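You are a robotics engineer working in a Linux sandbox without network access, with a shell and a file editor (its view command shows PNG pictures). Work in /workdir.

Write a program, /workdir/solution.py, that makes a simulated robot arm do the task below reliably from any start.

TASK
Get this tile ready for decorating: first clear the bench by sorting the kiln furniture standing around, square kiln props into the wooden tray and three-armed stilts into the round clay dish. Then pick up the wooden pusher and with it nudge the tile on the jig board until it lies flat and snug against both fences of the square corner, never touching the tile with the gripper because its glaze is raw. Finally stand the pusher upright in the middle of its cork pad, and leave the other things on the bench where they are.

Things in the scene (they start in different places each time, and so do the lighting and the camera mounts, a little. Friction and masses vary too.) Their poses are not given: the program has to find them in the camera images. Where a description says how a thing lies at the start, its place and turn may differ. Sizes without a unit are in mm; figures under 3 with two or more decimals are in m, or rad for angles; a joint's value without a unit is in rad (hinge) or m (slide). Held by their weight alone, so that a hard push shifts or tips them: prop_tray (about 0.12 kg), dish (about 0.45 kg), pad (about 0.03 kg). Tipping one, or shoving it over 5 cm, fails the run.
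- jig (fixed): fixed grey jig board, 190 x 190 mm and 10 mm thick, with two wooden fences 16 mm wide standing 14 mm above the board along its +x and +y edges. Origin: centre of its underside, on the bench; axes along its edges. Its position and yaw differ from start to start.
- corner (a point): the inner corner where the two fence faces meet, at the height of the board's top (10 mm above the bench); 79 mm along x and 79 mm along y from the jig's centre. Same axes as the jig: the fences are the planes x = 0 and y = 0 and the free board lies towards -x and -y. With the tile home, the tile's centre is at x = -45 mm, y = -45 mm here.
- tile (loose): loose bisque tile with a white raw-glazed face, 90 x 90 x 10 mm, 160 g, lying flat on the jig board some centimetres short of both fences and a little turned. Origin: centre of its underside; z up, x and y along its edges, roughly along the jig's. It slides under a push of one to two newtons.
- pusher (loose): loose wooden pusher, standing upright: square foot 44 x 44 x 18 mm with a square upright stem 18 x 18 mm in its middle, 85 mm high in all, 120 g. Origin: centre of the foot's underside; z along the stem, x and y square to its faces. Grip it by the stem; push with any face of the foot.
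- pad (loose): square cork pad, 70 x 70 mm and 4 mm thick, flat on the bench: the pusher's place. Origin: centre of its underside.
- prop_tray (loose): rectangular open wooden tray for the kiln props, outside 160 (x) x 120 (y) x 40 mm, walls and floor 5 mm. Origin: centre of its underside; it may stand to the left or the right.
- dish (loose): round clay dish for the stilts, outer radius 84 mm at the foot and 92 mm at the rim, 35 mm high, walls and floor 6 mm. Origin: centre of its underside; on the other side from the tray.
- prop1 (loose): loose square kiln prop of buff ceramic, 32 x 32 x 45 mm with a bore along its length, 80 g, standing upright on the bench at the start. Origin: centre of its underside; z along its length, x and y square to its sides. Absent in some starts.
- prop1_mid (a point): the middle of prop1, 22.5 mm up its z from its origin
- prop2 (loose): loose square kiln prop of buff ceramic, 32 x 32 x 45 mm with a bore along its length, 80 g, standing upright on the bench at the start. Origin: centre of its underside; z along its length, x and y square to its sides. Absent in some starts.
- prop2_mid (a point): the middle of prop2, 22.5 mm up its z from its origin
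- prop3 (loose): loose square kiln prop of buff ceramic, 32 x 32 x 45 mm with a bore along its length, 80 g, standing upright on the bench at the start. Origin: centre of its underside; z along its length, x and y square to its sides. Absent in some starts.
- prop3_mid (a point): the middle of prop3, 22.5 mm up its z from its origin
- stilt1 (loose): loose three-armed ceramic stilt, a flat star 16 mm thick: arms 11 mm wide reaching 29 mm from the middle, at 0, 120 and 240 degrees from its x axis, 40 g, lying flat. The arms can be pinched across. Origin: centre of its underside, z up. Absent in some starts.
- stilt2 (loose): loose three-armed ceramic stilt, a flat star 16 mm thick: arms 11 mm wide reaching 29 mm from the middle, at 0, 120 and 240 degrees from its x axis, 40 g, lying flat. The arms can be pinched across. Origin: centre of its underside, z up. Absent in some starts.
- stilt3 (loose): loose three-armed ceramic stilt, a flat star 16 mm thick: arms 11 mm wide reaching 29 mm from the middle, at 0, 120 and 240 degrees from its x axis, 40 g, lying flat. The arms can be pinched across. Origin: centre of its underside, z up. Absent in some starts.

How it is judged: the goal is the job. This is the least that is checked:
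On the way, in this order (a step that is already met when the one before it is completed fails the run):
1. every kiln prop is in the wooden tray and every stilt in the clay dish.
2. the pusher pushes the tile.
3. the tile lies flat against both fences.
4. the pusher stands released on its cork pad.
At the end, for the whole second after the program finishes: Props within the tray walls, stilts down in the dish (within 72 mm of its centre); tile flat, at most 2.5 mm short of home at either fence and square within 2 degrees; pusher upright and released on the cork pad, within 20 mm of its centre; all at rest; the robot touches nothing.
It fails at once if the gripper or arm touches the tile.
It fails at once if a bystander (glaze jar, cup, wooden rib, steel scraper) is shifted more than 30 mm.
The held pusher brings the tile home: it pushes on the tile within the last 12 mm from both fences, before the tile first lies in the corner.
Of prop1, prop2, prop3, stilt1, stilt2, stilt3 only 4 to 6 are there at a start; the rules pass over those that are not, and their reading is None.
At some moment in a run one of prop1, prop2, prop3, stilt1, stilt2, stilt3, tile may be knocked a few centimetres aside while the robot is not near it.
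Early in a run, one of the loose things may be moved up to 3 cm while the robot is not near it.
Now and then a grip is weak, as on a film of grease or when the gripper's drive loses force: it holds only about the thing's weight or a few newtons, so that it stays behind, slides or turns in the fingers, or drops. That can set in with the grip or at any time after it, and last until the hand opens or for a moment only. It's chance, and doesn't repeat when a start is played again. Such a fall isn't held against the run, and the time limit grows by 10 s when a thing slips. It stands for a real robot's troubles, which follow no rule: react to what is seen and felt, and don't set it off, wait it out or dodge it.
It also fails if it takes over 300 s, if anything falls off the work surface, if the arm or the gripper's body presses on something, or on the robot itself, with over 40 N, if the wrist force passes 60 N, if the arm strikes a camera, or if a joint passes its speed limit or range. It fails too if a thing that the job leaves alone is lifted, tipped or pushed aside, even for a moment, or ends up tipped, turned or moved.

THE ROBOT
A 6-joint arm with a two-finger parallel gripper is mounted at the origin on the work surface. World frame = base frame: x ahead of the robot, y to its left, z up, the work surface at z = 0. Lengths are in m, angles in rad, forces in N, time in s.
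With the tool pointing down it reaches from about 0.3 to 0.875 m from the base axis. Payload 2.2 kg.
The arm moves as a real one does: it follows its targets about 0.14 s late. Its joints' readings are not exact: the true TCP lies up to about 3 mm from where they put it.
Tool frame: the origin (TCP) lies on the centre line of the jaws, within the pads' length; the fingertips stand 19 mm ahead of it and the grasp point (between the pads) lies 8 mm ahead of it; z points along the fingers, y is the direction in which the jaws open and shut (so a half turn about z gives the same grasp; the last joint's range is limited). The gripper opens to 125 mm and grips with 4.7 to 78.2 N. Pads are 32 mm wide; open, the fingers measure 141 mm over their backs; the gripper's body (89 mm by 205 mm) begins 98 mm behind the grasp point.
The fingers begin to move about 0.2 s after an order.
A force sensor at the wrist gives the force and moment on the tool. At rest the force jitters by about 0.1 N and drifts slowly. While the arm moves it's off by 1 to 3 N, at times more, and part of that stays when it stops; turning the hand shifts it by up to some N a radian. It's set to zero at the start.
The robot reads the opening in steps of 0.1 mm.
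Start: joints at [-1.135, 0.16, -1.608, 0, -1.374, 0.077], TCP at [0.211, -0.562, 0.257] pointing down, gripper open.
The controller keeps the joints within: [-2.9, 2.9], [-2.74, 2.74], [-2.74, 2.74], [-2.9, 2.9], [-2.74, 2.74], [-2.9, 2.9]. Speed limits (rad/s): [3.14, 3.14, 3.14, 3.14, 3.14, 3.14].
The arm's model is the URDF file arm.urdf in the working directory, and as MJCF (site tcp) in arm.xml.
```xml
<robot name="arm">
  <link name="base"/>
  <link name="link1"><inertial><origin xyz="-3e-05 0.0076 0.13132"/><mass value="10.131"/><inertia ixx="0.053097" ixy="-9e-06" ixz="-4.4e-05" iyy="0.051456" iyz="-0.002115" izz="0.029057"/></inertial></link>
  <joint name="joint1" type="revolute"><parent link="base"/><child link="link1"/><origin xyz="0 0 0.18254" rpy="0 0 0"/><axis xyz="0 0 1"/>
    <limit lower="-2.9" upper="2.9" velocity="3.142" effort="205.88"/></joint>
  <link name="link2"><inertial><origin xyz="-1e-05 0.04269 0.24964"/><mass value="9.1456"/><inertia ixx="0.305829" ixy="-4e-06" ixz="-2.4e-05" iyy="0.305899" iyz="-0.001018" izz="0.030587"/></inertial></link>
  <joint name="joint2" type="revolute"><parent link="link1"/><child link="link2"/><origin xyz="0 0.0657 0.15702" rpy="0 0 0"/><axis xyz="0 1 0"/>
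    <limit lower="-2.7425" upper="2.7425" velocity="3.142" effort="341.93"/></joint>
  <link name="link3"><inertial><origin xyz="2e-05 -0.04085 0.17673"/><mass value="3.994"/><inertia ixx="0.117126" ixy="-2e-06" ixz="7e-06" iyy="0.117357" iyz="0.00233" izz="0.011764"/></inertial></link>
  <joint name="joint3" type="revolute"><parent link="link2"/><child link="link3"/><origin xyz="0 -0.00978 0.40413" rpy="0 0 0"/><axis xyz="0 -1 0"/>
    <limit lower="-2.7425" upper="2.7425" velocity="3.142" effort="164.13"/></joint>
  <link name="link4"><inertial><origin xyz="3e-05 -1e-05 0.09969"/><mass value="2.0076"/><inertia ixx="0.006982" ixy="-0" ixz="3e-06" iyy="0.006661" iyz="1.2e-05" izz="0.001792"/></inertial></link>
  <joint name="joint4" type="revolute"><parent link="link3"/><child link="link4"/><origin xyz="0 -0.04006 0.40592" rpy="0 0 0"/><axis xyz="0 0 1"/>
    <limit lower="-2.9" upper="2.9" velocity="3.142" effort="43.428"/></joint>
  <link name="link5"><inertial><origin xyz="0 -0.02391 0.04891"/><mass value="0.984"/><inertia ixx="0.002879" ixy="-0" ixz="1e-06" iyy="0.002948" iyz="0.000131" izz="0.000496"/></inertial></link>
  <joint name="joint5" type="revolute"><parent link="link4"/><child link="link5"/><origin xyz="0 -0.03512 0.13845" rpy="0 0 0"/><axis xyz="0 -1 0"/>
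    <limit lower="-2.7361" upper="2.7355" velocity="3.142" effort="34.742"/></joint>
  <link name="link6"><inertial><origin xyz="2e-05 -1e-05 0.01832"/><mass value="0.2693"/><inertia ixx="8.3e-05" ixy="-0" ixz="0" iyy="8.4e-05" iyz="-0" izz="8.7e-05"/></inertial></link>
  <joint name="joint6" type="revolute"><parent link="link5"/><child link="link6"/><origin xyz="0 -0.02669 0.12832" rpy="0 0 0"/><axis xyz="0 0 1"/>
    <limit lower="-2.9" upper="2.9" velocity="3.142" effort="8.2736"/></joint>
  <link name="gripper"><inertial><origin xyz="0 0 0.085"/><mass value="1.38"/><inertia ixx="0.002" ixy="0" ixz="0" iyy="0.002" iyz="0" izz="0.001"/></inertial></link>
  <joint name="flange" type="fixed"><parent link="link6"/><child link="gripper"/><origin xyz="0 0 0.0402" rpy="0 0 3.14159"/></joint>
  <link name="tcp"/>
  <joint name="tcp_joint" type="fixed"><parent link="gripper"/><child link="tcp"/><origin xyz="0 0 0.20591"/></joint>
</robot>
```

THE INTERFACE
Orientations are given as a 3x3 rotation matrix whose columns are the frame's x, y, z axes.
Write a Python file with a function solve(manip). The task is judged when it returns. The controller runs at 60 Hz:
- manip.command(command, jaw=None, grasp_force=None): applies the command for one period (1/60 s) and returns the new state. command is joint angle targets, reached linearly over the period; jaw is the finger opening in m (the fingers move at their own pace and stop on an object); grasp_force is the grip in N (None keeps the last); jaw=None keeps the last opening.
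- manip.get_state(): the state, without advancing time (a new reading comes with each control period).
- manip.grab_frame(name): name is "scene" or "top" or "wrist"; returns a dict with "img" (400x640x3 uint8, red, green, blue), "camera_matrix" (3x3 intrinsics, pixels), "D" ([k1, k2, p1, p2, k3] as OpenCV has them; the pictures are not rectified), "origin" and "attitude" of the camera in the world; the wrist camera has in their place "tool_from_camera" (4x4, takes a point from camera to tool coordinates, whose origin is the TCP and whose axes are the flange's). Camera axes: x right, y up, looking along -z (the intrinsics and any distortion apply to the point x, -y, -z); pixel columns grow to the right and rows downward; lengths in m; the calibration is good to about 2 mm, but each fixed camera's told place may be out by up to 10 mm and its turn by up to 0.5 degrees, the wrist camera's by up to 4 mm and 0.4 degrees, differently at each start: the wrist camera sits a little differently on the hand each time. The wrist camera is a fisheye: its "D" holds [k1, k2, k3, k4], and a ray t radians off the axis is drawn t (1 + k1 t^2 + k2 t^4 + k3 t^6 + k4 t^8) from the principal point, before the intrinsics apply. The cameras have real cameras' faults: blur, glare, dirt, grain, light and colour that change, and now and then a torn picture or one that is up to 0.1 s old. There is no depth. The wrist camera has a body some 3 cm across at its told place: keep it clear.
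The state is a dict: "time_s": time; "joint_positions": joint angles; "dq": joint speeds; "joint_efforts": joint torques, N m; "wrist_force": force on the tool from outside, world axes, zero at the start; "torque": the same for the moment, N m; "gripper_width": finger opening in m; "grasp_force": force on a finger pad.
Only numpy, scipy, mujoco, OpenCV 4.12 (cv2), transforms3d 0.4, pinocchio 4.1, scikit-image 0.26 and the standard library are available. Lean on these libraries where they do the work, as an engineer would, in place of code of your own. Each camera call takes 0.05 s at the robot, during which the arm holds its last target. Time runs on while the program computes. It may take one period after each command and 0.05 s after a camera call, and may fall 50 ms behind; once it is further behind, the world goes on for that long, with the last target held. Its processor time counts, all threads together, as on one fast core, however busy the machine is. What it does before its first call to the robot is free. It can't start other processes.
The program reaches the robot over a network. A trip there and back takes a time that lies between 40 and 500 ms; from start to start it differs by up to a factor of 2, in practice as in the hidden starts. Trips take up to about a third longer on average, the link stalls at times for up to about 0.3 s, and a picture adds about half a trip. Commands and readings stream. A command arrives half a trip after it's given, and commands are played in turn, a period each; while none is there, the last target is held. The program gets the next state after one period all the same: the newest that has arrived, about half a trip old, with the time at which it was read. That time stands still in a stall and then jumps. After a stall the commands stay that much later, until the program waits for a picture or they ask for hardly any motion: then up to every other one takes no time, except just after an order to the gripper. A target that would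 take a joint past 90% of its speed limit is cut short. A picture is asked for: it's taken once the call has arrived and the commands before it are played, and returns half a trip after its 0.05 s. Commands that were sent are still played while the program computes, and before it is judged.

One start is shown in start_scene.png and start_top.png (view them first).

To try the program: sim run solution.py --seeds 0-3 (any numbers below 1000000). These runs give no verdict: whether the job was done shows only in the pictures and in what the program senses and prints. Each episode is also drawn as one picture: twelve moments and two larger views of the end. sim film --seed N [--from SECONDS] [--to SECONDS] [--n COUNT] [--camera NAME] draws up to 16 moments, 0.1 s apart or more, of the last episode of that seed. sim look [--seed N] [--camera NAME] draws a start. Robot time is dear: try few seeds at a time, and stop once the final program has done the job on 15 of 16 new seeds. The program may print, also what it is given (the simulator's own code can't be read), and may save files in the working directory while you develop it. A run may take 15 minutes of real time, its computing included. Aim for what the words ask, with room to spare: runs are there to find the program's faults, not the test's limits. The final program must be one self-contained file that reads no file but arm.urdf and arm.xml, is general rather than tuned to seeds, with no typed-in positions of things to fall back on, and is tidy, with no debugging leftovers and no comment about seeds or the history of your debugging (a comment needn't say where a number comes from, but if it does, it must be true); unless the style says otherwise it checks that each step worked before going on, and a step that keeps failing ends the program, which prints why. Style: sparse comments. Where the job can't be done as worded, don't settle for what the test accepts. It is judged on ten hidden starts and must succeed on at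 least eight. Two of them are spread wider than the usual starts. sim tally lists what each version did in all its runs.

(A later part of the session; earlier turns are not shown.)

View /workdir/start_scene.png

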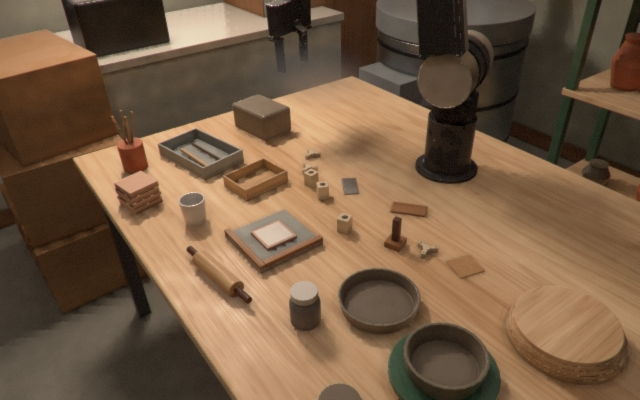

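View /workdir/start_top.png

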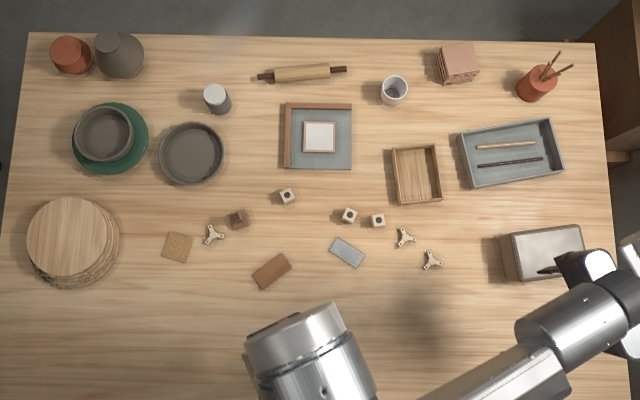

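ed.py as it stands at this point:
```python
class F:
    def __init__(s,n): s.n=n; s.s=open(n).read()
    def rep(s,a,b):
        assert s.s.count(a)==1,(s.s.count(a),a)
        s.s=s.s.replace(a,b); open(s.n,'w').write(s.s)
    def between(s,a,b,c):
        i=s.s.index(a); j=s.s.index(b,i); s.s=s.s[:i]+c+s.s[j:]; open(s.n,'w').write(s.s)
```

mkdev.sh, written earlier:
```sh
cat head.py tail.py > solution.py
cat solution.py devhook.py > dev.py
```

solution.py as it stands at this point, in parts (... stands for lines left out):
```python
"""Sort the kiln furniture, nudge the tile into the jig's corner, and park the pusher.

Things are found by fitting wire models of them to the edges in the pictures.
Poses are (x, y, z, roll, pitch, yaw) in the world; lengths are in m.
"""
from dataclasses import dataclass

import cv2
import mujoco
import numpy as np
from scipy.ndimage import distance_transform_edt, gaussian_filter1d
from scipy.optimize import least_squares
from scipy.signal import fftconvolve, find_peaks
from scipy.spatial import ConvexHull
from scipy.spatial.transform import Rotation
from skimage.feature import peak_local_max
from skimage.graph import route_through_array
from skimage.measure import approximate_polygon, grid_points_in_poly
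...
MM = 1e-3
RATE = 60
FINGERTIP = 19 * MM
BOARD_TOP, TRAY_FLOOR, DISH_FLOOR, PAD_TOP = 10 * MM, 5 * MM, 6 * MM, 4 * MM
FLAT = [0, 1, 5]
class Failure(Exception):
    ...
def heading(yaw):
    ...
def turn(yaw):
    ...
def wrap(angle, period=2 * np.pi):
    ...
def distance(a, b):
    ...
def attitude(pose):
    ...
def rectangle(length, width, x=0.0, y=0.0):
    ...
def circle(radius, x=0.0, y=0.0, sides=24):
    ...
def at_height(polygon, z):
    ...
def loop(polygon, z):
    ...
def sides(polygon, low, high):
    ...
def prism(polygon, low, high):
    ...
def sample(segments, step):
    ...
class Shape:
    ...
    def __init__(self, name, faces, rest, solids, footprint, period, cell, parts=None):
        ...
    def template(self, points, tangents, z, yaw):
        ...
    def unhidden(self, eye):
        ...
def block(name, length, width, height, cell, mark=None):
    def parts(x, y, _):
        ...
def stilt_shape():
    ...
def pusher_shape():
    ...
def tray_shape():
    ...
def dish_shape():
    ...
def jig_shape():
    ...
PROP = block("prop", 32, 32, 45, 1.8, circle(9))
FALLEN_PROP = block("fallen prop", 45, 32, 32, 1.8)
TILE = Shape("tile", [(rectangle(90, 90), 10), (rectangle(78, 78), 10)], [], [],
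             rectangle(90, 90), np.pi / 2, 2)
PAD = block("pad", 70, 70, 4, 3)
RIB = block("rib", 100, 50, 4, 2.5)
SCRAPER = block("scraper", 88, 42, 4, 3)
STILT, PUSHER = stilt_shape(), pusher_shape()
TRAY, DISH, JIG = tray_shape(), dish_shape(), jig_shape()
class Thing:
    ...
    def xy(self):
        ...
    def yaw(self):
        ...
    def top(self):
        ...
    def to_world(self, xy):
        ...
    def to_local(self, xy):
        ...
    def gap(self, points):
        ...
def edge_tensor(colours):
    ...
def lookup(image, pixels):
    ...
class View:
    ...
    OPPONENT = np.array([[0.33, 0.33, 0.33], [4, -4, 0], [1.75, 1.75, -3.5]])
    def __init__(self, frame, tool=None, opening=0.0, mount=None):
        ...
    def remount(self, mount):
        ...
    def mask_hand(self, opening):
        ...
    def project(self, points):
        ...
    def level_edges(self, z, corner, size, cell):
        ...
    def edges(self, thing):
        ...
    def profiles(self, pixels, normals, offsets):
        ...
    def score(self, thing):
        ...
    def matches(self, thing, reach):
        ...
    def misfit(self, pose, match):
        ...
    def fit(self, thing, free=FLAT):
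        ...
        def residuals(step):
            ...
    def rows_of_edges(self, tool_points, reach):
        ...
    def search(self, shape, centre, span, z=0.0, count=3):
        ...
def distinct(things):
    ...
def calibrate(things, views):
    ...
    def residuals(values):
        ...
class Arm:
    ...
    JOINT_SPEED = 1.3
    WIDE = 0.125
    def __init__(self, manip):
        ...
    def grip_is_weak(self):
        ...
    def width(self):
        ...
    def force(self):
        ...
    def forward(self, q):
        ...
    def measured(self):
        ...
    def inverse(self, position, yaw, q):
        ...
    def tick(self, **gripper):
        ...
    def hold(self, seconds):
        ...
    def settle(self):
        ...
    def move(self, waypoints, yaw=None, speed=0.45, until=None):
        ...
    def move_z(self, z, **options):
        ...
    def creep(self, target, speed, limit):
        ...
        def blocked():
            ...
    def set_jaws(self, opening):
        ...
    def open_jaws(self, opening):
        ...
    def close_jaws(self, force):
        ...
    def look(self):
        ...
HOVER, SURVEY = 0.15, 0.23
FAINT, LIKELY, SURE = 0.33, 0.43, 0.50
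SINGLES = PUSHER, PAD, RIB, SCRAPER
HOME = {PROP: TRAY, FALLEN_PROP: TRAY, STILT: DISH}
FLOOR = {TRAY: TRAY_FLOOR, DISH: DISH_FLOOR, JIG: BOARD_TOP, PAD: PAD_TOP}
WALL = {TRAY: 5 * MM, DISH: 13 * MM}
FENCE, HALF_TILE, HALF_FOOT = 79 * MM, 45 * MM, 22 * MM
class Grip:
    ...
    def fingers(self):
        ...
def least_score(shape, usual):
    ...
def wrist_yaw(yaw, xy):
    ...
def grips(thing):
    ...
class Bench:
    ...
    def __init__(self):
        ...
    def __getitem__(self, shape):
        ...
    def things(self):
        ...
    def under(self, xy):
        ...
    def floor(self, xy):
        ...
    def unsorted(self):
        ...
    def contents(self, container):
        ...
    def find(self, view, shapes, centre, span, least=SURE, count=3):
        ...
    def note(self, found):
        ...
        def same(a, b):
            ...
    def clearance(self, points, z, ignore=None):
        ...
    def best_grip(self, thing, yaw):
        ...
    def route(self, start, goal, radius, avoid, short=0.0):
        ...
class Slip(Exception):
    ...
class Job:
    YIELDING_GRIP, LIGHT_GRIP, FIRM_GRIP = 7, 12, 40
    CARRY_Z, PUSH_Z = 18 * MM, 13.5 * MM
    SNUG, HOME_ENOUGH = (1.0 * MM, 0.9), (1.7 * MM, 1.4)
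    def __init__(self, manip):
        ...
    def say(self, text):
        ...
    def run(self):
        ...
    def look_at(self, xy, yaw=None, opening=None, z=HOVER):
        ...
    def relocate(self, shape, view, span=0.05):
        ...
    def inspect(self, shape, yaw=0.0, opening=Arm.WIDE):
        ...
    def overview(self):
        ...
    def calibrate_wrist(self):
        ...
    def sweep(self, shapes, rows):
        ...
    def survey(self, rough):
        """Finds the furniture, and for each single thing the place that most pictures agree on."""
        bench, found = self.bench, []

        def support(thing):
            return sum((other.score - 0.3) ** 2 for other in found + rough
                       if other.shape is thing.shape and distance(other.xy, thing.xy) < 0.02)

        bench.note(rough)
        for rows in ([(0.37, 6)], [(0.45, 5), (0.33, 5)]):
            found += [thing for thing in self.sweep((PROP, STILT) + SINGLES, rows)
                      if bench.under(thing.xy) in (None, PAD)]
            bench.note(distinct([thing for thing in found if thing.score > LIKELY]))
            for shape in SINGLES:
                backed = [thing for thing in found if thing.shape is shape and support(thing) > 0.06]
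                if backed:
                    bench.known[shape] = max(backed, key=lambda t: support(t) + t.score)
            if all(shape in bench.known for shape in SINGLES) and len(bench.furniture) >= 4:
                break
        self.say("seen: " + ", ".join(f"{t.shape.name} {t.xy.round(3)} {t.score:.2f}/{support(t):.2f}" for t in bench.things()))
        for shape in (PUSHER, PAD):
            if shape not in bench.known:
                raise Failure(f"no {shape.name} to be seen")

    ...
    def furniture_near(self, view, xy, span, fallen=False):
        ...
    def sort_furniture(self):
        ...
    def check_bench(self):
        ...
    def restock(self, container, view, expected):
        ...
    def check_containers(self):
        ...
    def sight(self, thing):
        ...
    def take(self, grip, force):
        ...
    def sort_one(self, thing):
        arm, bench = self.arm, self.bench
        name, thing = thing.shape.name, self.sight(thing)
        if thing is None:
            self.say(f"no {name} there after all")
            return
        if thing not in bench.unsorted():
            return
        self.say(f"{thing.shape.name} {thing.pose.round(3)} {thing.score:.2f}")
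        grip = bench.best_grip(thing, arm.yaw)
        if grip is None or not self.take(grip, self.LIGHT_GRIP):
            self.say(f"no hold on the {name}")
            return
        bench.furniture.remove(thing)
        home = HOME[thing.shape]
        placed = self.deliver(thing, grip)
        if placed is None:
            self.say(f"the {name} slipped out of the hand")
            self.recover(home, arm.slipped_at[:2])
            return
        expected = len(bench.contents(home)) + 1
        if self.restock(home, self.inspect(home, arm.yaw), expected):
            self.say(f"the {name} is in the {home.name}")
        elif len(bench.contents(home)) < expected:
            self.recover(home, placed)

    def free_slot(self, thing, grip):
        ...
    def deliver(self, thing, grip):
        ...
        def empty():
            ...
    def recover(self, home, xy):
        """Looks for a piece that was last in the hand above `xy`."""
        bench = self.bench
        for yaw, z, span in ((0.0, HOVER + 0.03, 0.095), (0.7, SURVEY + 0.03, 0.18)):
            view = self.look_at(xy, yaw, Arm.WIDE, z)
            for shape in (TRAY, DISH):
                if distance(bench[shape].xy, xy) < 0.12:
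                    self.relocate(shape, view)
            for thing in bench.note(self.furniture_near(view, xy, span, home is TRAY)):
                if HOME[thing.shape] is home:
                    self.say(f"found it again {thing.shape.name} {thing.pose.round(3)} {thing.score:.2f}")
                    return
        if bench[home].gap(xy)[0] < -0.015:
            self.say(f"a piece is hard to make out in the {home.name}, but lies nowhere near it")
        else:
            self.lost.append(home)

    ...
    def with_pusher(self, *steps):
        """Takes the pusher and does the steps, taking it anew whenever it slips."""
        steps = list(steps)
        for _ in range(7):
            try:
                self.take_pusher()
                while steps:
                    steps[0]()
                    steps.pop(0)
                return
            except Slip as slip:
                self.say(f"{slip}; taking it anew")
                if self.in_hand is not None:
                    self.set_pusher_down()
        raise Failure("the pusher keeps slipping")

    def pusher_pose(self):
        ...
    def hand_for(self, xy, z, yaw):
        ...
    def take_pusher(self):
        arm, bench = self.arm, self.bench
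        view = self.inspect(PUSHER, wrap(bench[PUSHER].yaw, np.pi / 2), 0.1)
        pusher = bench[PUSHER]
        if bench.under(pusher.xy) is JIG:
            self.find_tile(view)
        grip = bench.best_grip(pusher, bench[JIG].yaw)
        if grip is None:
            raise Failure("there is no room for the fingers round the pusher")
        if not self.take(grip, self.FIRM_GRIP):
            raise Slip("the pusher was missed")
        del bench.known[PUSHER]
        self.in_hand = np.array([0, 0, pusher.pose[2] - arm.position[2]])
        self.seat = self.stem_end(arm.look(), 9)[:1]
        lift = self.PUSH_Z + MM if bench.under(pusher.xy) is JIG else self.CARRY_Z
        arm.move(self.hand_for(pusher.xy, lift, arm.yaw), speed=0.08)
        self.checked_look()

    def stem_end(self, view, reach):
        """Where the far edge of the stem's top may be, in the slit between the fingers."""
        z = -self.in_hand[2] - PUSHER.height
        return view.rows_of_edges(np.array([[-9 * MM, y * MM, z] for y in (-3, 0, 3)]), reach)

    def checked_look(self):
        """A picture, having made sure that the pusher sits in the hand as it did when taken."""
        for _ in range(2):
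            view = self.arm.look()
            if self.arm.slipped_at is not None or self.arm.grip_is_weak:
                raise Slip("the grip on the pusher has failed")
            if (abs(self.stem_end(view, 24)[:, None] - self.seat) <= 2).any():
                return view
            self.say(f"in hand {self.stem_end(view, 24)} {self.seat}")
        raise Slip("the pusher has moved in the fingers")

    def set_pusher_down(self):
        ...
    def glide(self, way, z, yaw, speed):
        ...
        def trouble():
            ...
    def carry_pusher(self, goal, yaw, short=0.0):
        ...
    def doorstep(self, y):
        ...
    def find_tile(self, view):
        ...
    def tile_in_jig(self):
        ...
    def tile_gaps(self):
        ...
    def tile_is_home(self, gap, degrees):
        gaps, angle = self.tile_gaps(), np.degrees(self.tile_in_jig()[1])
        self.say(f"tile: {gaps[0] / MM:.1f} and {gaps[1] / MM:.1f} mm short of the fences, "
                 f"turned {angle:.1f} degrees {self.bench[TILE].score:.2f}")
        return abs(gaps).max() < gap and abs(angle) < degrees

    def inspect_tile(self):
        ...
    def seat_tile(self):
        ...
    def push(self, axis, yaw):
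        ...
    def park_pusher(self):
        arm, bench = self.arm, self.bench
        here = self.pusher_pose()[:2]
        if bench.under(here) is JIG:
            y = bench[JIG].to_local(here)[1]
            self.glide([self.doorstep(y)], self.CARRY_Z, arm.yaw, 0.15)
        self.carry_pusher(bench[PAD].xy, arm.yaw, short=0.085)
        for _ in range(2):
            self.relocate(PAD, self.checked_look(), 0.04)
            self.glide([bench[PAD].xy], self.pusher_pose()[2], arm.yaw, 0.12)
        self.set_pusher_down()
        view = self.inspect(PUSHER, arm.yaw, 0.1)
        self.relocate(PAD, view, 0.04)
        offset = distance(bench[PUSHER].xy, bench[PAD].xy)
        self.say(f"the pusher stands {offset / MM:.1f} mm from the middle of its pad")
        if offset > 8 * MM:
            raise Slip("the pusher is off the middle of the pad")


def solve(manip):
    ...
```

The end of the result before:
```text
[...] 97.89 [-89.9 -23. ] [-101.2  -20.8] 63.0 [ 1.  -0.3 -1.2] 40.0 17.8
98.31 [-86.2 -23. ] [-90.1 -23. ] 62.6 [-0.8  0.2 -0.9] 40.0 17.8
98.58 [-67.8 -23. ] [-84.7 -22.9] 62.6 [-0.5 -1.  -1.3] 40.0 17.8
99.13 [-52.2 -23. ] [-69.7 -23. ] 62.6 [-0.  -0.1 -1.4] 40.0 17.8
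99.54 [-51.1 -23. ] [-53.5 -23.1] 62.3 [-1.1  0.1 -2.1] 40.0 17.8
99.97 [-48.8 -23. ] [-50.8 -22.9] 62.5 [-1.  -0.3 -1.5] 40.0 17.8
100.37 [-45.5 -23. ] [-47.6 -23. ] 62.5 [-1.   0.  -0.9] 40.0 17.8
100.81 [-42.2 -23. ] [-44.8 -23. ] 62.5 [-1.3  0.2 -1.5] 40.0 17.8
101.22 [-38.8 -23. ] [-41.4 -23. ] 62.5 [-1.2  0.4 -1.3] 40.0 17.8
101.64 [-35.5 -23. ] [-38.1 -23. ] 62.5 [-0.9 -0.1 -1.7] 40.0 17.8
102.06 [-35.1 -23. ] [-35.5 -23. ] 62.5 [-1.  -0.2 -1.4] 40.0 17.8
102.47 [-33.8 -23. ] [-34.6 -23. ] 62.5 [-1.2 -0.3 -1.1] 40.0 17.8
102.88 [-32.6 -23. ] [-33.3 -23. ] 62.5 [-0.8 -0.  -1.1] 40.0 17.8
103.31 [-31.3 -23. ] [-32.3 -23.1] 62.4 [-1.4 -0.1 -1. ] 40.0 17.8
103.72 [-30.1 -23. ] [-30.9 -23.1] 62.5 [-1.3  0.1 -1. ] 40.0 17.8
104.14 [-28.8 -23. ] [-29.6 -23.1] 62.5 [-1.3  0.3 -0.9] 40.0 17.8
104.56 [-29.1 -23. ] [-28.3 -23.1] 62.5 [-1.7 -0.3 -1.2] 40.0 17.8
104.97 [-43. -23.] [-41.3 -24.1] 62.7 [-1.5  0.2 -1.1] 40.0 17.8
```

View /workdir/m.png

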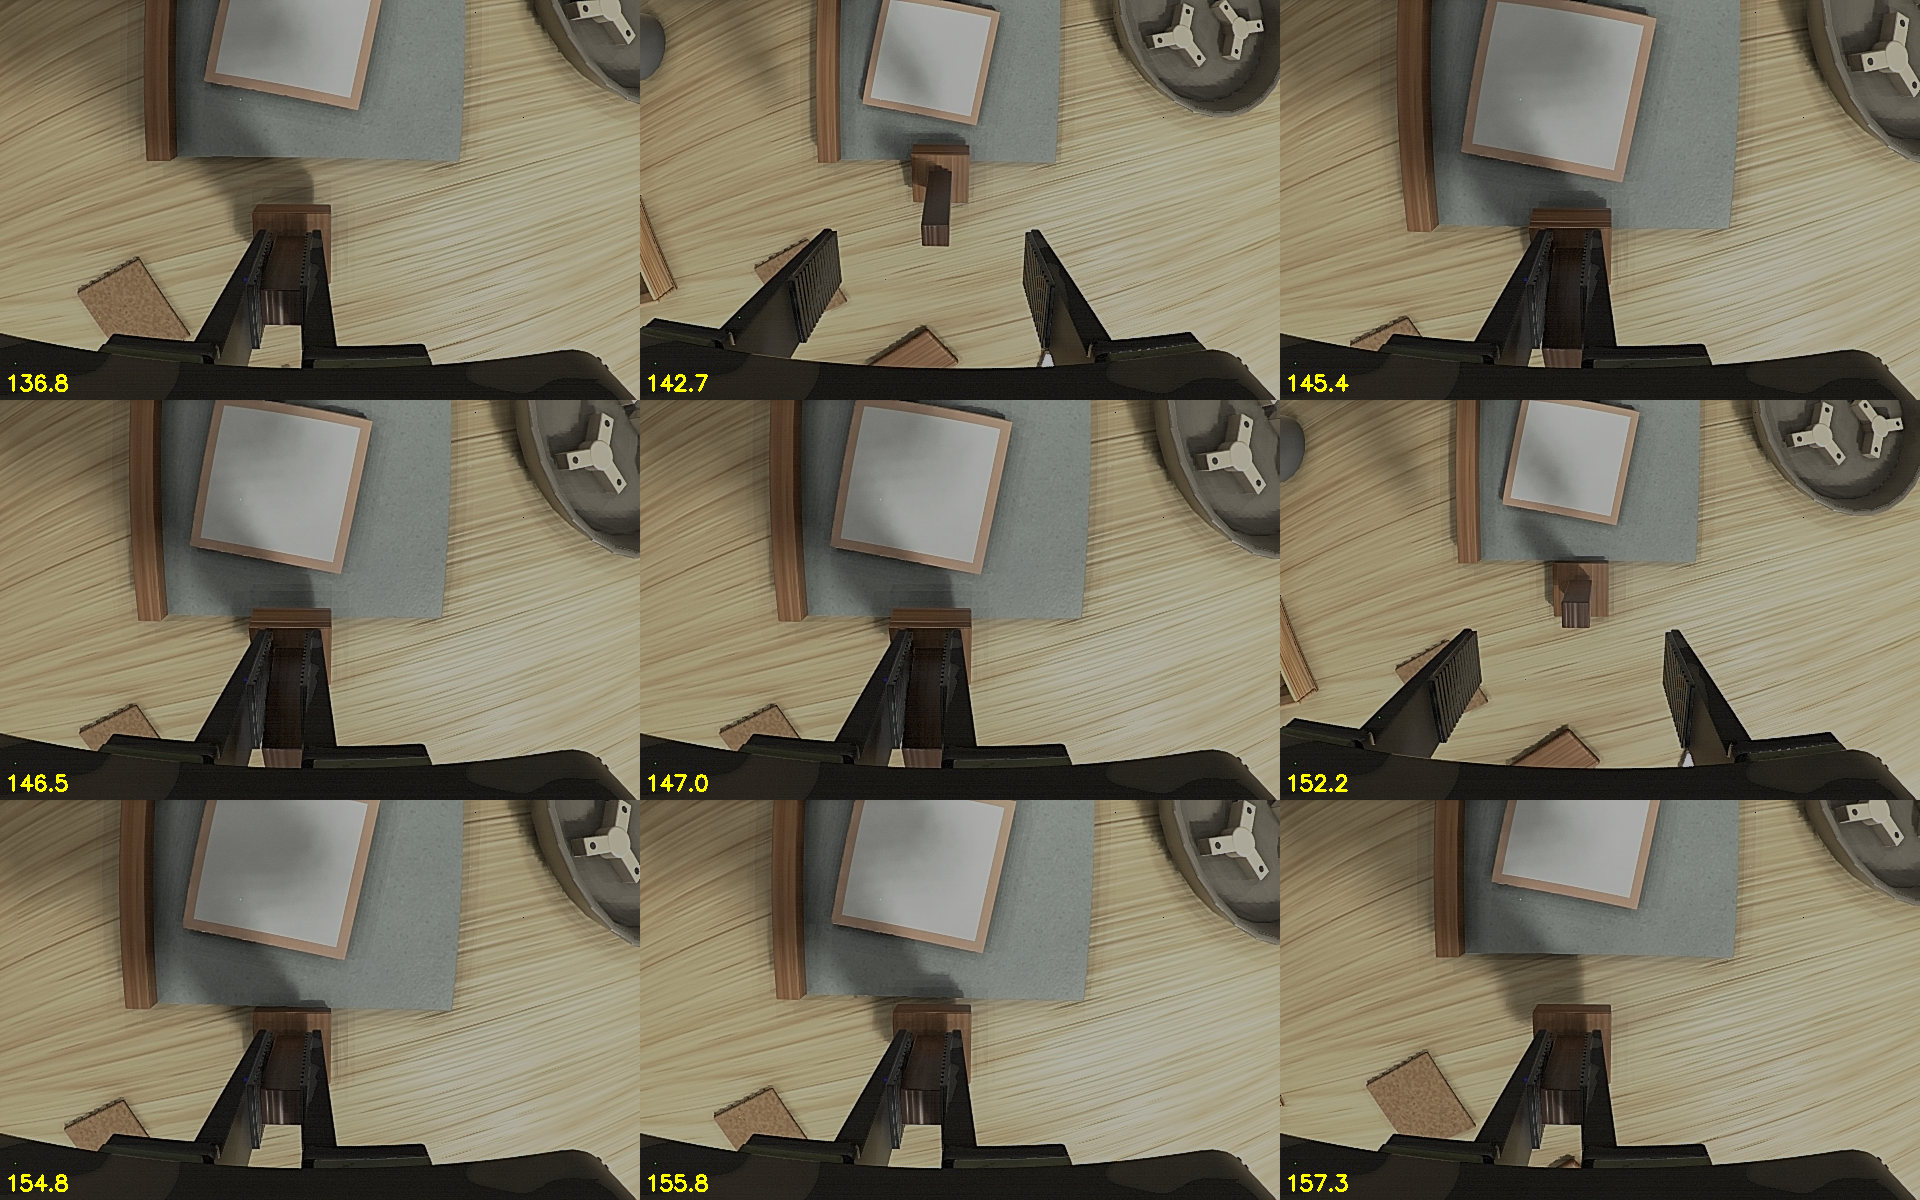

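```bash
cd /workdir; python - <<'E'
from ed import F
import re
h=F('head.py'); t=F('tail.py')
t.rep('''        self.seat = self.stem_end(arm.look(), 9)[:1]
''','''        rows = self.stem_end(arm.look())
        self.seat = rows[abs(rows) < 9][:1]
''')
t.rep("def stem_end(self, view, reach):","def stem_end(self, view):")
t.rep("for y in (-3, 0, 3)]), reach)","for y in (-3, 0, 3)]), 24)")
t.rep("self.stem_end(view, 24)[:, None]","self.stem_end(view)[:, None]")
t.rep('''            self.say(f"in hand {self.stem_end(view, 24)} {self.seat}")
''','')
t.rep('"the pusher has moved in the fingers"','"the pusher sits wrong in the fingers"')
t.rep("for _ in range(7):","for _ in range(10):")
t.rep('''        self.carry_pusher(bench[PAD].xy, arm.yaw, short=0.085)
        for _ in range(2):
            self.relocate(PAD, self.checked_look(), 0.04)
            self.glide([bench[PAD].xy], self.pusher_pose()[2], arm.yaw, 0.12)
''','''        # A pusher that has slid down would shove the pad, so it is checked beside the pad first.
        self.carry_pusher(bench[PAD].xy, bench[JIG].yaw, short=0.085)
        for _ in range(2):
            self.relocate(PAD, self.checked_look(), 0.04)
            self.carry_pusher(bench[PAD].xy, arm.yaw)
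''')
for key in ('f"mount ','f"width ','f"sweep ','f"{thing.shape.name} {thing.pose','f"pushed '):
    line=[l for l in t.s.splitlines(True) if 'self.say('+key in l]; assert len(line)==1,key; t.rep(line[0],'')
t.between('        self.say("seen: "','        for shape in (PUSHER, PAD):\n            if shape not','''        self.say("seen: " + ", ".join(thing.shape.name for thing in bench.things()))
''')
t.rep('''self.say(f"found it again {thing.shape.name} {thing.pose.round(3)} {thing.score:.2f}")''','''self.say(f"found the {thing.shape.name} again")''')
t.rep(" degrees {self.bench[TILE].score:.2f}"," degrees")
t.rep('but lies nowhere near it','and none lies near it')
h.rep('"""Sort the','"""Sort the')
E
sh mkdev.sh; awk 'length>100{print FILENAME": "FNR}' solution.py; cat solution.py
```

```text
solution.py: 305
solution.py: 377
solution.py: 378
solution.py: 732
solution.py: 869
solution.py: 940
"""Sort the kiln furniture, nudge the tile into the jig's corner, and park the pusher.

Things are found by fitting wire models of them to the edges in the pictures.
Poses are (x, y, z, roll, pitch, yaw) in the world; lengths are in m.
"""
from dataclasses import dataclass

import cv2
import mujoco
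import numpy as np
from scipy.ndimage import distance_transform_edt, gaussian_filter1d
from scipy.optimize import least_squares
from scipy.signal import fftconvolve, find_peaks
from scipy.spatial import ConvexHull
from scipy.spatial.transform import Rotation
from skimage.feature import peak_local_max
from skimage.graph import route_through_array
from skimage.measure import approximate_polygon, grid_points_in_poly

cv2.setNumThreads(1)

MM = 1e-3
RATE = 60
FINGERTIP = 19 * MM
BOARD_TOP, TRAY_FLOOR, DISH_FLOOR, PAD_TOP = 10 * MM, 5 * MM, 6 * MM, 4 * MM
FLAT = [0, 1, 5]


class Failure(Exception):
    """A step that keeps failing."""


def heading(yaw):
    return np.array([np.cos(yaw), np.sin(yaw)])


def turn(yaw):
    return np.column_stack([heading(yaw), heading(yaw + np.pi / 2)])


def wrap(angle, period=2 * np.pi):
    return (angle + period / 2) % period - period / 2


def distance(a, b):
    return float(np.hypot(a[0] - b[0], a[1] - b[1]))


def attitude(pose):
    return Rotation.from_euler("xyz", pose[3:]).as_matrix()


# ---------------------------------------------------------------- wire models (drawn in mm)

def rectangle(length, width, x=0.0, y=0.0):
    return np.array([[1, 1], [-1, 1], [-1, -1], [1, -1]]) * [length / 2, width / 2] + [x, y]


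def circle(radius, x=0.0, y=0.0, sides=24):
    return radius * heading(np.arange(sides) * 2 * np.pi / sides).T + [x, y]


def at_height(polygon, z):
    return np.column_stack([polygon, np.full(len(polygon), z)])


def loop(polygon, z):
    corners = at_height(polygon, z)
    return list(zip(corners, np.roll(corners, -1, axis=0)))


def sides(polygon, low, high):
    return loop(polygon, low) + list(zip(at_height(polygon, low), at_height(polygon, high)))


def prism(polygon, low, high):
    corners = np.vstack([at_height(polygon, low), at_height(polygon, high)]) * MM
    return np.unique(ConvexHull(corners).equations.round(7), axis=0)


def sample(segments, step):
    """Points along the segments and their directions."""
    points, tangents = [], []
    for a, b in segments:
        length = np.linalg.norm(b - a)
        count = max(1, round(length / step))
        points += [a + (b - a) * (i + 0.5) / count for i in range(count)]
        tangents += [(b - a) / length] * count
    return np.array(points) * MM, np.array(tangents)


class Shape:
    """`faces` are level outlines used in the search; `rest` are further edges used in the fit.

    `parts` labels the edge points by part; a picture has to bear out every part.
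    """

    def __init__(self, name, faces, rest, solids, footprint, period, cell, parts=None):
        self.name, self.solids, self.period, self.cell = name, solids, period, cell * MM
        self.footprint = footprint * MM
        self.radius = np.linalg.norm(self.footprint, axis=1).max()
        self.height = max(z for _, z in faces) * MM
        outline = [edge for polygon, z in faces for edge in loop(polygon, z)]
        self.points, self.tangents = sample(outline + rest, np.clip(self.radius / MM / 14, 2, 5))
        self.parts = parts(*self.points.T / MM) if parts else np.zeros(len(self.points))
        count = int(np.ceil(period * self.radius / (2.2 * self.cell))) or 1
        self.yaws = (np.arange(count) - count // 2) * period / count
        points, tangents = sample(outline, cell / 2)
        self.templates = {
            z: np.array([self.template(points, tangents, z, yaw) for yaw in self.yaws])
            for z in np.unique(points[:, 2])}

    def template(self, points, tangents, z, yaw):
        """Convolution kernel of one level's edge normals, as complex doubled angles."""
        half, chosen = int(self.radius / self.cell) + 2, points[:, 2] == z
        cells = np.rint(points[chosen, :2] @ turn(yaw).T / self.cell).astype(int) + half
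        normal = np.arctan2(tangents[chosen, 1], tangents[chosen, 0]) + yaw + np.pi / 2
        image = np.zeros((2 * half + 1, 2 * half + 1), np.complex64)
        np.add.at(image, (cells[:, 1], cells[:, 0]), np.exp(-2j * normal) / len(points))
        return image[::-1, ::-1]

    def unhidden(self, eye):
        """Which edge points the shape itself does not hide from `eye` (in its own frame)."""
        seen = np.ones(len(self.points), bool)
        for planes in self.solids:
            start = self.points @ planes[:, :3].T + planes[:, 3] + 0.2 * MM
            slope = (eye - self.points) @ planes[:, :3].T + 1e-12
            cut = -start / slope
            enter = np.where(slope < 0, cut, 0).max(axis=1)
            leave = np.where(slope > 0, cut, 1).min(axis=1)
            seen &= enter >= leave
        return seen


def block(name, length, width, height, cell, mark=None):
    def parts(x, y, _):
        if mark is not None:
            return np.maximum(abs(x), abs(y)) < width / 2 - 1
        return 2 * (x / length > y / width) + (x / length > -y / width)

    outline = rectangle(length, width)
    faces = [(polygon, height) for polygon in (outline, mark) if polygon is not None]
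    return Shape(name, faces, sides(outline, 0, height), [prism(outline, 0, height)], outline,
                 np.pi / 2 if length == width else np.pi, cell, parts)


def stilt_shape():
    turns = [turn(k * 2 * np.pi / 3).T for k in range(3)]
    star = np.vstack([np.array([[3.2, -5.5], [29, -5.5], [29, 5.5]]) @ t for t in turns])
    dots = [(circle(2.5, 23, sides=6) @ t, 16) for t in turns]
    arms = [prism(rectangle(29, 11, 14.5) @ t, 0, 16) for t in turns]
    return Shape("stilt", [(star, 16)] + dots, [], arms, star, 2 * np.pi / 3, 1.8,
                 lambda x, y, _: np.rint(np.arctan2(y, x) / (2 * np.pi / 3)))


def pusher_shape():
    foot, stem = rectangle(44, 44), rectangle(18, 18)
    return Shape("pusher", [(foot, 18), (stem, 85)], sides(foot, 0, 18) + sides(stem, 18, 85),
                 [prism(foot, 0, 18), prism(stem, 0, 85)], foot, np.pi / 2, 1.8,
                 lambda x, y, z: z > 19)


def tray_shape():
    outer, inner = rectangle(160, 120), rectangle(150, 110)
    walls = [rectangle(5, 120, x=s * 77.5) for s in (-1, 1)]
    walls += [rectangle(160, 5, y=s * 57.5) for s in (-1, 1)]
    return Shape("tray", [(outer, 40), (inner, 40)], sides(outer, 0, 40) + sides(inner, 5, 40),
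                 [prism(wall, 0, 40) for wall in walls], outer, np.pi, 4)


def dish_shape():
    return Shape("dish", [(circle(92), 35), (circle(86), 35)], loop(circle(79), 6), [],
                 circle(92), 0, 3)


def jig_shape():
    board = rectangle(190, 190)
    fence = np.array([[95, 95], [-95, 95], [-95, 79], [79, 79], [79, -95], [95, -95]])
    free = np.array([[79, 79], [-95, 79], [-95, -95], [79, -95]])
    solids = [prism(board, 0, 10), prism(rectangle(16, 190, x=87), 0, 24),
              prism(rectangle(190, 16, y=87), 0, 24)]
    return Shape("jig", [(fence, 24), (free, 10)], [], solids, board, 2 * np.pi, 4)


PROP = block("prop", 32, 32, 45, 1.8, circle(9))
FALLEN_PROP = block("fallen prop", 45, 32, 32, 1.8)
TILE = Shape("tile", [(rectangle(90, 90), 10), (rectangle(78, 78), 10)], [], [],
             rectangle(90, 90), np.pi / 2, 2)
PAD = block("pad", 70, 70, 4, 3)
RIB = block("rib", 100, 50, 4, 2.5)
SCRAPER = block("scraper", 88, 42, 4, 3)
STILT, PUSHER = stilt_shape(), pusher_shape()
TRAY, DISH, JIG = tray_shape(), dish_shape(), jig_shape()


@dataclass(eq=False)
class Thing:
    shape: Shape
    pose: np.ndarray
    score: float = 0.0

    @property
    def xy(self):
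        return self.pose[:2]

    @property
    def yaw(self):
        return self.pose[5]

    @property
    def top(self):
        return self.pose[2] + self.shape.height

    def to_world(self, xy):
        return np.asarray(xy) @ turn(self.yaw).T + self.xy

    def to_local(self, xy):
        return (np.asarray(xy) - self.xy) @ turn(self.yaw)

    def gap(self, points):
        """Distance of each point from the footprint, negative inside."""
        outline = (self.to_world(self.shape.footprint) / MM).astype(np.float32)
        return -MM * np.array([cv2.pointPolygonTest(outline, (x, y), True)
                               for x, y in np.atleast_2d(points) / MM])


# ---------------------------------------------------------------- vision

def edge_tensor(colours):
    """Per pixel: the doubled-angle colour gradient (two channels) and its energy."""
    gx, gy = (cv2.Sobel(colours, cv2.CV_32F, d, 1 - d, scale=1 / 8) for d in (1, 0))
    xx, xy, yy = (cv2.transform(p, np.ones((1, 3))) for p in (gx * gx, gx * gy, gy * gy))
    return cv2.merge([xx - yy, 2 * xy, xx + yy])


def lookup(image, pixels):
    return cv2.remap(image, pixels.astype(np.float32), None, cv2.INTER_LINEAR)


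class View:
    """One picture and where it was taken from. `mount` corrects the wrist camera's told pose."""

    OPPONENT = np.array([[0.33, 0.33, 0.33], [4, -4, 0], [1.75, 1.75, -3.5]])

    def __init__(self, frame, tool=None, opening=0.0, mount=None):
        self.K, self.D = np.array(frame["camera_matrix"]), np.array(frame["D"], float)
        self.tool = tool
        self.valid = np.zeros(frame["img"].shape[:2], np.uint8)
        self.valid[3:-3, 3:-3] = 1
        if tool is None:
            self.origin = np.array(frame["origin"])
            self.axes = np.array(frame["attitude"]) * [1, -1, -1]
        else:
            self.told = np.array(frame["tool_from_camera"])
            self.remount(mount)
            self.mask_hand(opening)
        logs = cv2.transform(np.log(frame["img"].astype(np.float32) + 20), self.OPPONENT)
        self.colours = cv2.GaussianBlur(logs, (0, 0), 1.5)
        self.colours[..., 0] = cv2.GaussianBlur(logs[..., 0], (0, 0), 0.8)
        self.tensor = edge_tensor(self.colours)
        self.grain = 1.5 * np.median(self.tensor[::4, ::4, 2][self.valid[::4, ::4] > 0]) + 1e-6

    def remount(self, mount):
        position, axes = self.tool
        self.origin = position + axes @ (self.told[:3, 3] + mount[:3])
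        self.axes = axes @ attitude(mount) @ self.told[:3, :3] * [1, -1, -1]

    def mask_hand(self, opening):
        position, axes = self.tool
        jaw = opening / MM / 2
        parts = [np.array([[x, s * (jaw + y), z] for z, thick in ((21, 10), (-92, 26))
                           for x in (-18, 18) for y in (-1, thick)]) for s in (-1, 1)]
        parts += [np.array([[x, y + dy, -88] for x in (-30, 13) for dy in (0, 30)])
                  for y in range(-150, 150, 30)]
        parts += [np.array([[x, s * (jaw + y), z] for z in (-92, -70) for x in (-20, 16)
                            for y in (14, 60)]) for s in (-1, 1)]
        for part in parts:
            pixels = self.project(position + part * MM @ axes.T).astype(np.int32)
            cv2.fillConvexPoly(self.valid, cv2.convexHull(pixels), 0)
        self.valid = cv2.erode(self.valid, np.ones((5, 5), np.uint8))

    def project(self, points):
        local = (points - self.origin) @ self.axes
        if self.tool is None:
            return cv2.projectPoints(local, np.zeros(3), np.zeros(3), self.K, self.D)[0][:, 0]
        rays = local[None, :, :2] / local[None, :, 2:]
        return cv2.fisheye.distortPoints(rays, self.K, self.D)[0]

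    def level_edges(self, z, corner, size, cell):
        """Edge directions on a grid in the level plane at height z."""
        rays = self.axes.T @ np.column_stack([[cell, 0, 0], [0, cell, 0],
                                              np.r_[corner, z] - self.origin])
        camera = cv2 if self.tool is None else cv2.fisheye
        maps = camera.initUndistortRectifyMap(self.K, self.D, np.eye(3), np.linalg.inv(rays),
                                              size, cv2.CV_32FC1)
        zoom = cell * self.K[0, 0] / (self.origin[2] - z)
        colours = cv2.GaussianBlur(self.colours, (0, 0), max(0.3, 0.45 * zoom))
        tensor = edge_tensor(cv2.remap(colours, *maps, cv2.INTER_LINEAR,
                                       borderMode=cv2.BORDER_REPLICATE))
        valid = cv2.remap(self.valid, *maps, cv2.INTER_NEAREST)
        grain = 2.5 * np.median(tensor[valid > 0, 2]) if valid.any() else 1
        return (tensor[..., 0] + 1j * tensor[..., 1]) * valid / (tensor[..., 2] + grain + 1e-6)

    def edges(self, thing):
        """The thing's visible edge points (indices), their pixels and normals, the share in view."""
        shape, axes = thing.shape, attitude(thing.pose)
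        facing = np.flatnonzero(shape.unhidden((self.origin - thing.pose[:3]) @ axes))
        points = shape.points[facing] @ axes.T + thing.pose[:3]
        pixels = self.project(points)
        along = self.project(points + MM * shape.tangents[facing] @ axes.T) - pixels
        normals = along[:, ::-1] * [-1, 1] / (np.linalg.norm(along, axis=1, keepdims=True) + 1e-9)
        keep = lookup(self.valid, pixels[None])[0] > 0
        return facing[keep], pixels[keep], normals[keep], keep.mean()

    def profiles(self, pixels, normals, offsets):
        """Edge strength and agreement in direction, along each normal."""
        tensor = lookup(self.tensor, pixels[:, None] + normals[:, None] * offsets[:, None])
        doubled = heading(2 * np.arctan2(normals[:, 1], normals[:, 0])).T
        strength = np.einsum("nkc,nc->nk", tensor[..., :2], doubled)
        return strength, strength / (tensor[..., 2] + self.grain)

    def score(self, thing):
        """How well the picture bears the thing out, from about 0 to 1."""
        seen, pixels, normals, share = self.edges(thing)
        if len(seen) < 10:
            return 0.0
        agreement = self.profiles(pixels, normals, np.zeros(1))[1][:, 0]
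        members = thing.shape.parts[seen] == np.unique(thing.shape.parts)[:, None]
        weakest = (members @ agreement / np.maximum(members.sum(axis=1), 5)).min()
        return float((0.6 * agreement.mean() + 0.4 * weakest) * min(1, share / 0.75))

    def matches(self, thing, reach):
        """For each edge point, the likeliest picture edge within `reach` pixels."""
        seen, pixels, normals, _ = self.edges(thing)
        if len(seen) < 10:
            return None
        points = thing.shape.points[seen]
        offsets = np.arange(-reach, reach + 0.1, 0.5)
        strength, agreement = self.profiles(pixels, normals, offsets)
        strength = np.sqrt(np.maximum(strength, 0))
        before, here, after = strength[:, :-2], strength[:, 1:-1], strength[:, 2:]
        merit = (here > before) * (here >= after) * np.maximum(agreement[:, 1:-1], 0)
        best = (merit * np.exp(-(offsets[1:-1] / reach) ** 2)).argmax(axis=1)
        pick = np.arange(len(points)), best
        bend = np.minimum(before[pick] + after[pick] - 2 * here[pick], -1e-9)
        offset = offsets[1:-1][best] + np.clip((before[pick] - after[pick]) / (4 * bend), -1, 1)
< truncated lines 353-953 >
... distance(piece.xy, thing.xy))
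        return None

    def take(self, grip, force):
        """Closes the hand on a thing. False, with the hand open again, if it does not fit."""
        arm = self.arm
        arm.set_jaws(grip.width + 2 * grip.play)
        arm.move([*grip.xy, HOVER - 0.015], grip.yaw)
        arm.move_z(grip.tips + FINGERTIP, speed=0.2)
        arm.hold(0.1)
        for _ in range(2):
            fits = abs(arm.close_jaws(force) - grip.width) < 5 * MM
            if fits and not arm.grip_is_weak:
                return True
            arm.open_jaws(grip.width + 2 * grip.play)
            if not fits:
                break
            self.say("the grip feels weak")
        return False

    def sort_one(self, thing):
        arm, bench = self.arm, self.bench
        name, thing = thing.shape.name, self.sight(thing)
        if thing is None:
            self.say(f"no {name} there after all")
            return
        if thing not in bench.unsorted():
            return
        grip = bench.best_grip(thing, arm.yaw)
        if grip is None or not self.take(grip, self.LIGHT_GRIP):
            self.say(f"no hold on the {name}")
            return
        bench.furniture.remove(thing)
        home = HOME[thing.shape]
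        placed = self.deliver(thing, grip)
        if placed is None:
            self.say(f"the {name} slipped out of the hand")
            self.recover(home, arm.slipped_at[:2])
            return
        expected = len(bench.contents(home)) + 1
        if self.restock(home, self.inspect(home, arm.yaw), expected):
            self.say(f"the {name} is in the {home.name}")
        elif len(bench.contents(home)) < expected:
            self.recover(home, placed)

    def free_slot(self, thing, grip):
        """Where the hand should be, and how turned, to set the held thing down in its container."""
        bench, home = self.bench, HOME[thing.shape]
        container = bench[home]
        if home is TRAY:
            slots = [(container.to_world((x * MM, y * MM)), container.yaw + swing)
                     for swing in (0, np.pi / 2) for y in (0, 20, -20, 32, -32)
                     for x in (46, -46, 0, 23, -23)]
        else:
            slots = [(container.xy + radius * MM * heading(angle), angle)
                     for radius in (38, 44, 20) for offset in (0, 60, 30, 90)
                     for angle in np.radians([offset, offset + 120, offset + 240])]
        outline = (thing.to_world(thing.shape.points[::3, :2]) - grip.xy) @ turn(grip.yaw)
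        middle = (thing.xy - grip.xy) @ turn(grip.yaw)
        best, most = None, -np.inf
        for xy, yaw in slots:
            yaw = wrist_yaw(yaw, xy)
            slot = Grip(xy - turn(yaw) @ middle, yaw, grip.width, 0.0, 5 * MM)
            points = np.vstack([slot.fingers(), outline @ turn(yaw).T + slot.xy])
            room = bench.clearance(points, FLOOR[home] + 5 * MM)
            if room > most:
                best, most = slot, room
            if most > 4 * MM:
                break
        rest = FLOOR[home] if most > 0 else max(t.top for t in bench.contents(home) + [container])
        best.tips = grip.tips - thing.pose[2] + rest + 3 * MM
        return best

    def deliver(self, thing, grip):
        """Carries the gripped thing to its container. Where it was let go, or None if it fell."""
        arm, bench, home = self.arm, self.bench, HOME[thing.shape]

        def empty():
            return arm.width < 7 * MM

        slot = self.free_slot(thing, grip)
        avoid = [other for other in bench.known.values() if other is not bench[home]]
        way, tallest = bench.route(grip.xy, slot.xy, 0.04, avoid)
        z = FINGERTIP + grip.tips - thing.pose[2] + max(tallest, PROP.height + TRAY_FLOOR) + 18 * MM
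        arm.move_z(z, speed=0.2)
        arm.move(at_height(way, z), slot.yaw, 0.35, until=empty)
        if not empty():
            view = arm.look()
            self.relocate(home, view, 0.045)
            if bench.contents(home):
                self.restock(home, view, len(bench.contents(home)))
        if not empty():
            slot = self.free_slot(thing, grip)
            arm.move([*slot.xy, z], slot.yaw)
            sag = 0.0 if arm.slipped_at is None else 15 * MM
            arm.move_z(slot.tips + FINGERTIP + sag, speed=0.15, until=empty)
            arm.hold(0.15)
        fell = empty()
        if not fell:
            arm.open_jaws(max(arm.width, grip.width) + 10 * MM)
        return None if fell else slot.xy

    def recover(self, home, xy):
        """Looks for a piece that was last in the hand above `xy`."""
        bench = self.bench
        for yaw, z, span in ((0.0, HOVER + 0.03, 0.095), (0.7, SURVEY + 0.03, 0.18)):
            view = self.look_at(xy, yaw, Arm.WIDE, z)
            for shape in (TRAY, DISH):
                if distance(bench[shape].xy, xy) < 0.12:
                    self.relocate(shape, view)
            for thing in bench.note(self.furniture_near(view, xy, span, home is TRAY)):
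                if HOME[thing.shape] is home:
                    self.say(f"found the {thing.shape.name} again")
                    return
        if bench[home].gap(xy)[0] < -0.015:
            self.say(f"a piece is hard to make out in the {home.name}, and none lies near it")
        else:
            self.lost.append(home)

    # ------------------------------------------------------------ the pusher

    def with_pusher(self, *steps):
        """Takes the pusher and does the steps, taking it anew whenever it slips."""
        steps = list(steps)
        for _ in range(10):
            try:
                self.take_pusher()
                while steps:
                    steps[0]()
                    steps.pop(0)
                return
            except Slip as slip:
                self.say(f"{slip}; taking it anew")
                if self.in_hand is not None:
                    self.set_pusher_down()
        raise Failure("the pusher keeps slipping")

    def pusher_pose(self):
        """Where the held pusher should be."""
        arm = self.arm
        xy = arm.position[:2] + turn(arm.yaw) @ self.in_hand[:2]
        return np.array([*xy, arm.position[2] + self.in_hand[2], 0, 0, arm.yaw])

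    def hand_for(self, xy, z, yaw):
        """Where the hand goes to bring the underside of the pusher's foot to this place."""
        return np.r_[xy - turn(yaw) @ self.in_hand[:2], z - self.in_hand[2]]

    def take_pusher(self):
        arm, bench = self.arm, self.bench
        view = self.inspect(PUSHER, wrap(bench[PUSHER].yaw, np.pi / 2), 0.1)
        pusher = bench[PUSHER]
        if bench.under(pusher.xy) is JIG:
            self.find_tile(view)
        grip = bench.best_grip(pusher, bench[JIG].yaw)
        if grip is None:
            raise Failure("there is no room for the fingers round the pusher")
        if not self.take(grip, self.FIRM_GRIP):
            raise Slip("the pusher was missed")
        del bench.known[PUSHER]
        self.in_hand = np.array([0, 0, pusher.pose[2] - arm.position[2]])
        rows = self.stem_end(arm.look())
        self.seat = rows[abs(rows) < 9][:1]
        lift = self.PUSH_Z + MM if bench.under(pusher.xy) is JIG else self.CARRY_Z
        arm.move(self.hand_for(pusher.xy, lift, arm.yaw), speed=0.08)
        self.checked_look()

    def stem_end(self, view):
        """Where the far edge of the stem's top may be, in the slit between the fingers."""
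        z = -self.in_hand[2] - PUSHER.height
        return view.rows_of_edges(np.array([[-9 * MM, y * MM, z] for y in (-3, 0, 3)]), 24)

    def checked_look(self):
        """A picture, having made sure that the pusher sits in the hand as it did when taken."""
        for _ in range(2):
            view = self.arm.look()
            if self.arm.slipped_at is not None or self.arm.grip_is_weak:
                raise Slip("the grip on the pusher has failed")
            if (abs(self.stem_end(view)[:, None] - self.seat) <= 2).any():
                return view
        raise Slip("the pusher sits wrong in the fingers")

    def set_pusher_down(self):
        arm, bench = self.arm, self.bench
        if arm.width > 7 * MM:
            xy = self.pusher_pose()[:2]
            if -8 * MM < bench[JIG].gap(xy)[0] < 26 * MM:
                # The foot would stand half on the board: step off it.
                local = bench[JIG].to_local(xy)
                local[local.argmin()] = -0.127
                xy = bench[JIG].to_world(local)
                arm.move(self.hand_for(xy, self.pusher_pose()[2], arm.yaw), speed=0.05)
            arm.tick(grasp_force=self.YIELDING_GRIP)
            arm.creep(self.hand_for(xy, bench.floor(xy) - 0.5 * MM, arm.yaw), 0.012, 5)
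            arm.hold(0.2)
        else:
            xy = arm.slipped_at[:2]
        arm.open_jaws(0.05)
        self.in_hand = None
        bench.known[PUSHER] = Thing(PUSHER, np.r_[xy, bench.floor(xy), 0, 0, arm.yaw])

    def glide(self, way, z, yaw, speed):
        """Moves the held pusher, stopping if it slips or meets something."""
        arm, unloaded = self.arm, self.arm.force

        def trouble():
            met = np.linalg.norm(arm.force - unloaded) > 14
            return met or arm.grip_is_weak or arm.slipped_at is not None

        if arm.move([self.hand_for(xy, z, yaw) for xy in way], yaw, speed, trouble):
            arm.move(arm.measured()[0], speed=0.2)
            raise Slip("the pusher slipped or met something")

    def carry_pusher(self, goal, yaw, short=0.0):
        """Carries the pusher low and round everything, to within `short` of the goal."""
        start = self.pusher_pose()[:2]
        if distance(start, goal) <= short:
            return
        way, z = self.bench.route(start, goal, PUSHER.radius, self.bench.things(), short)
        z = max(self.CARRY_Z, z + 8 * MM)
        if z > self.pusher_pose()[2] + MM:
            self.glide([start], z, self.arm.yaw, 0.08)
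        self.glide(way, z, yaw, 0.2)

    def doorstep(self, y):
        """The place just off the board's open side and clear of the tile, at the jig's y."""
        x = min(-0.143, self.tile_in_jig()[2][:, 0].min() - 0.048)
        return self.bench[JIG].to_world((x, y))

    def find_tile(self, view):
        bench = self.bench
        centre = bench[JIG].to_world((-0.02, -0.02))
        found = view.search(TILE, centre, 0.09, BOARD_TOP)
        if not found or found[0].score < SURE:
            return False
        bench.known[TILE] = found[0]
        return True

    def tile_in_jig(self):
        """The tile's middle, turn and corners in the jig's frame."""
        jig, tile = self.bench[JIG], self.bench[TILE]
        corners = jig.to_local(tile.to_world(TILE.footprint))
        return jig.to_local(tile.xy), wrap(tile.yaw - jig.yaw, np.pi / 2), corners

    def tile_gaps(self):
        """How far the tile's middle is from home, along either axis of the jig."""
        return FENCE - HALF_TILE - self.tile_in_jig()[0]

    def tile_is_home(self, gap, degrees):
        gaps, angle = self.tile_gaps(), np.degrees(self.tile_in_jig()[1])
        self.say(f"tile: {gaps[0] / MM:.1f} and {gaps[1] / MM:.1f} mm short of the fences, "
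                 f"turned {angle:.1f} degrees")
        return abs(gaps).max() < gap and abs(angle) < degrees

    def inspect_tile(self):
        jig = self.bench[JIG]
        for swing in (0, 0.7, -0.7):
            if self.find_tile(self.look_at(jig.xy, jig.yaw + swing, Arm.WIDE)):
                return
        raise Failure("the tile cannot be made out")

    def seat_tile(self):
        jig, yaw = self.bench[JIG], self.bench[JIG].yaw
        if self.bench.under(self.pusher_pose()[:2]) is not JIG:
            y = min(self.tile_in_jig()[0][1], 0.035)
            self.carry_pusher(self.doorstep(y), yaw)
            if not self.find_tile(self.checked_look()):
                self.glide([jig.to_world((-0.075, y))], self.PUSH_Z + 2 * MM, yaw, 0.1)
                self.find_tile(self.checked_look())
        for pushes in range(8):
            if self.tile_is_home(*(self.SNUG if pushes < 5 else self.HOME_ENOUGH)):
                return
            short = self.tile_gaps() >= self.SNUG[0]
            self.push(int(short[1]) if short.sum() == 1 else pushes % 2, yaw)
            if not self.find_tile(self.checked_look()):
                raise Slip("the tile cannot be made out past the hand")
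        raise Failure("the tile does not go home")

    def push(self, axis, yaw):
        """Pushes the tile along one axis of the jig until it lies against that fence."""
        arm, jig = self.arm, self.bench[JIG]
        middle, angle, corners = self.tile_in_jig()
        along, across = np.eye(2)[axis], np.eye(2)[1 - axis]
        behind = corners.min(axis=0) - HALF_FOOT - 7 * MM
        # Pushing a little towards the corner that lags turns the tile square on its way.
        lead = np.clip(angle * 0.1, -0.012, 0.012) * (1, -1)[axis]
        lane = min(middle @ across + lead, FENCE - HALF_FOOT - 8 * MM) * across
        here = jig.to_local(self.pusher_pose()[:2])
        way = [behind * along + lane]
        if here[axis] > behind[axis] + 6 * MM:
            way = [behind * across + here * along, behind] + way
        self.glide(jig.to_world(way), self.PUSH_Z, yaw, 0.12)
        flush = FENCE - 2 * HALF_TILE - HALF_FOOT
        free = FENCE - np.ptp(corners[:, axis]) - HALF_FOOT - 2.5 * MM
        if free > behind[axis]:
            self.glide([jig.to_world(free * along + lane)], self.PUSH_Z, yaw, 0.05)
        for end, speed in ((flush - 2.5 * MM, 0.008), (flush + 5 * MM, 0.003)):
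            target = self.hand_for(jig.to_world(end * along + lane), self.PUSH_Z, yaw)
            if end > free + 2 * MM and arm.creep(target, speed, 6):
                break
        self.glide([jig.to_world((flush - 10 * MM) * along + lane)], self.PUSH_Z, yaw, 0.1)

    def park_pusher(self):
        arm, bench = self.arm, self.bench
        here = self.pusher_pose()[:2]
        if bench.under(here) is JIG:
            y = bench[JIG].to_local(here)[1]
            self.glide([self.doorstep(y)], self.CARRY_Z, arm.yaw, 0.15)
        # A pusher that has slid down would shove the pad, so it is checked beside the pad first.
        self.carry_pusher(bench[PAD].xy, bench[JIG].yaw, short=0.085)
        for _ in range(2):
            self.relocate(PAD, self.checked_look(), 0.04)
            self.carry_pusher(bench[PAD].xy, arm.yaw)
        self.set_pusher_down()
        view = self.inspect(PUSHER, arm.yaw, 0.1)
        self.relocate(PAD, view, 0.04)
        offset = distance(bench[PUSHER].xy, bench[PAD].xy)
        self.say(f"the pusher stands {offset / MM:.1f} mm from the middle of its pad")
        if offset > 8 * MM:
            raise Slip("the pusher is off the middle of the pad")


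def solve(manip):
    job = Job(manip)
    try:
        job.run()
    except Failure as failure:
        job.say(f"stopped: {failure}")
```

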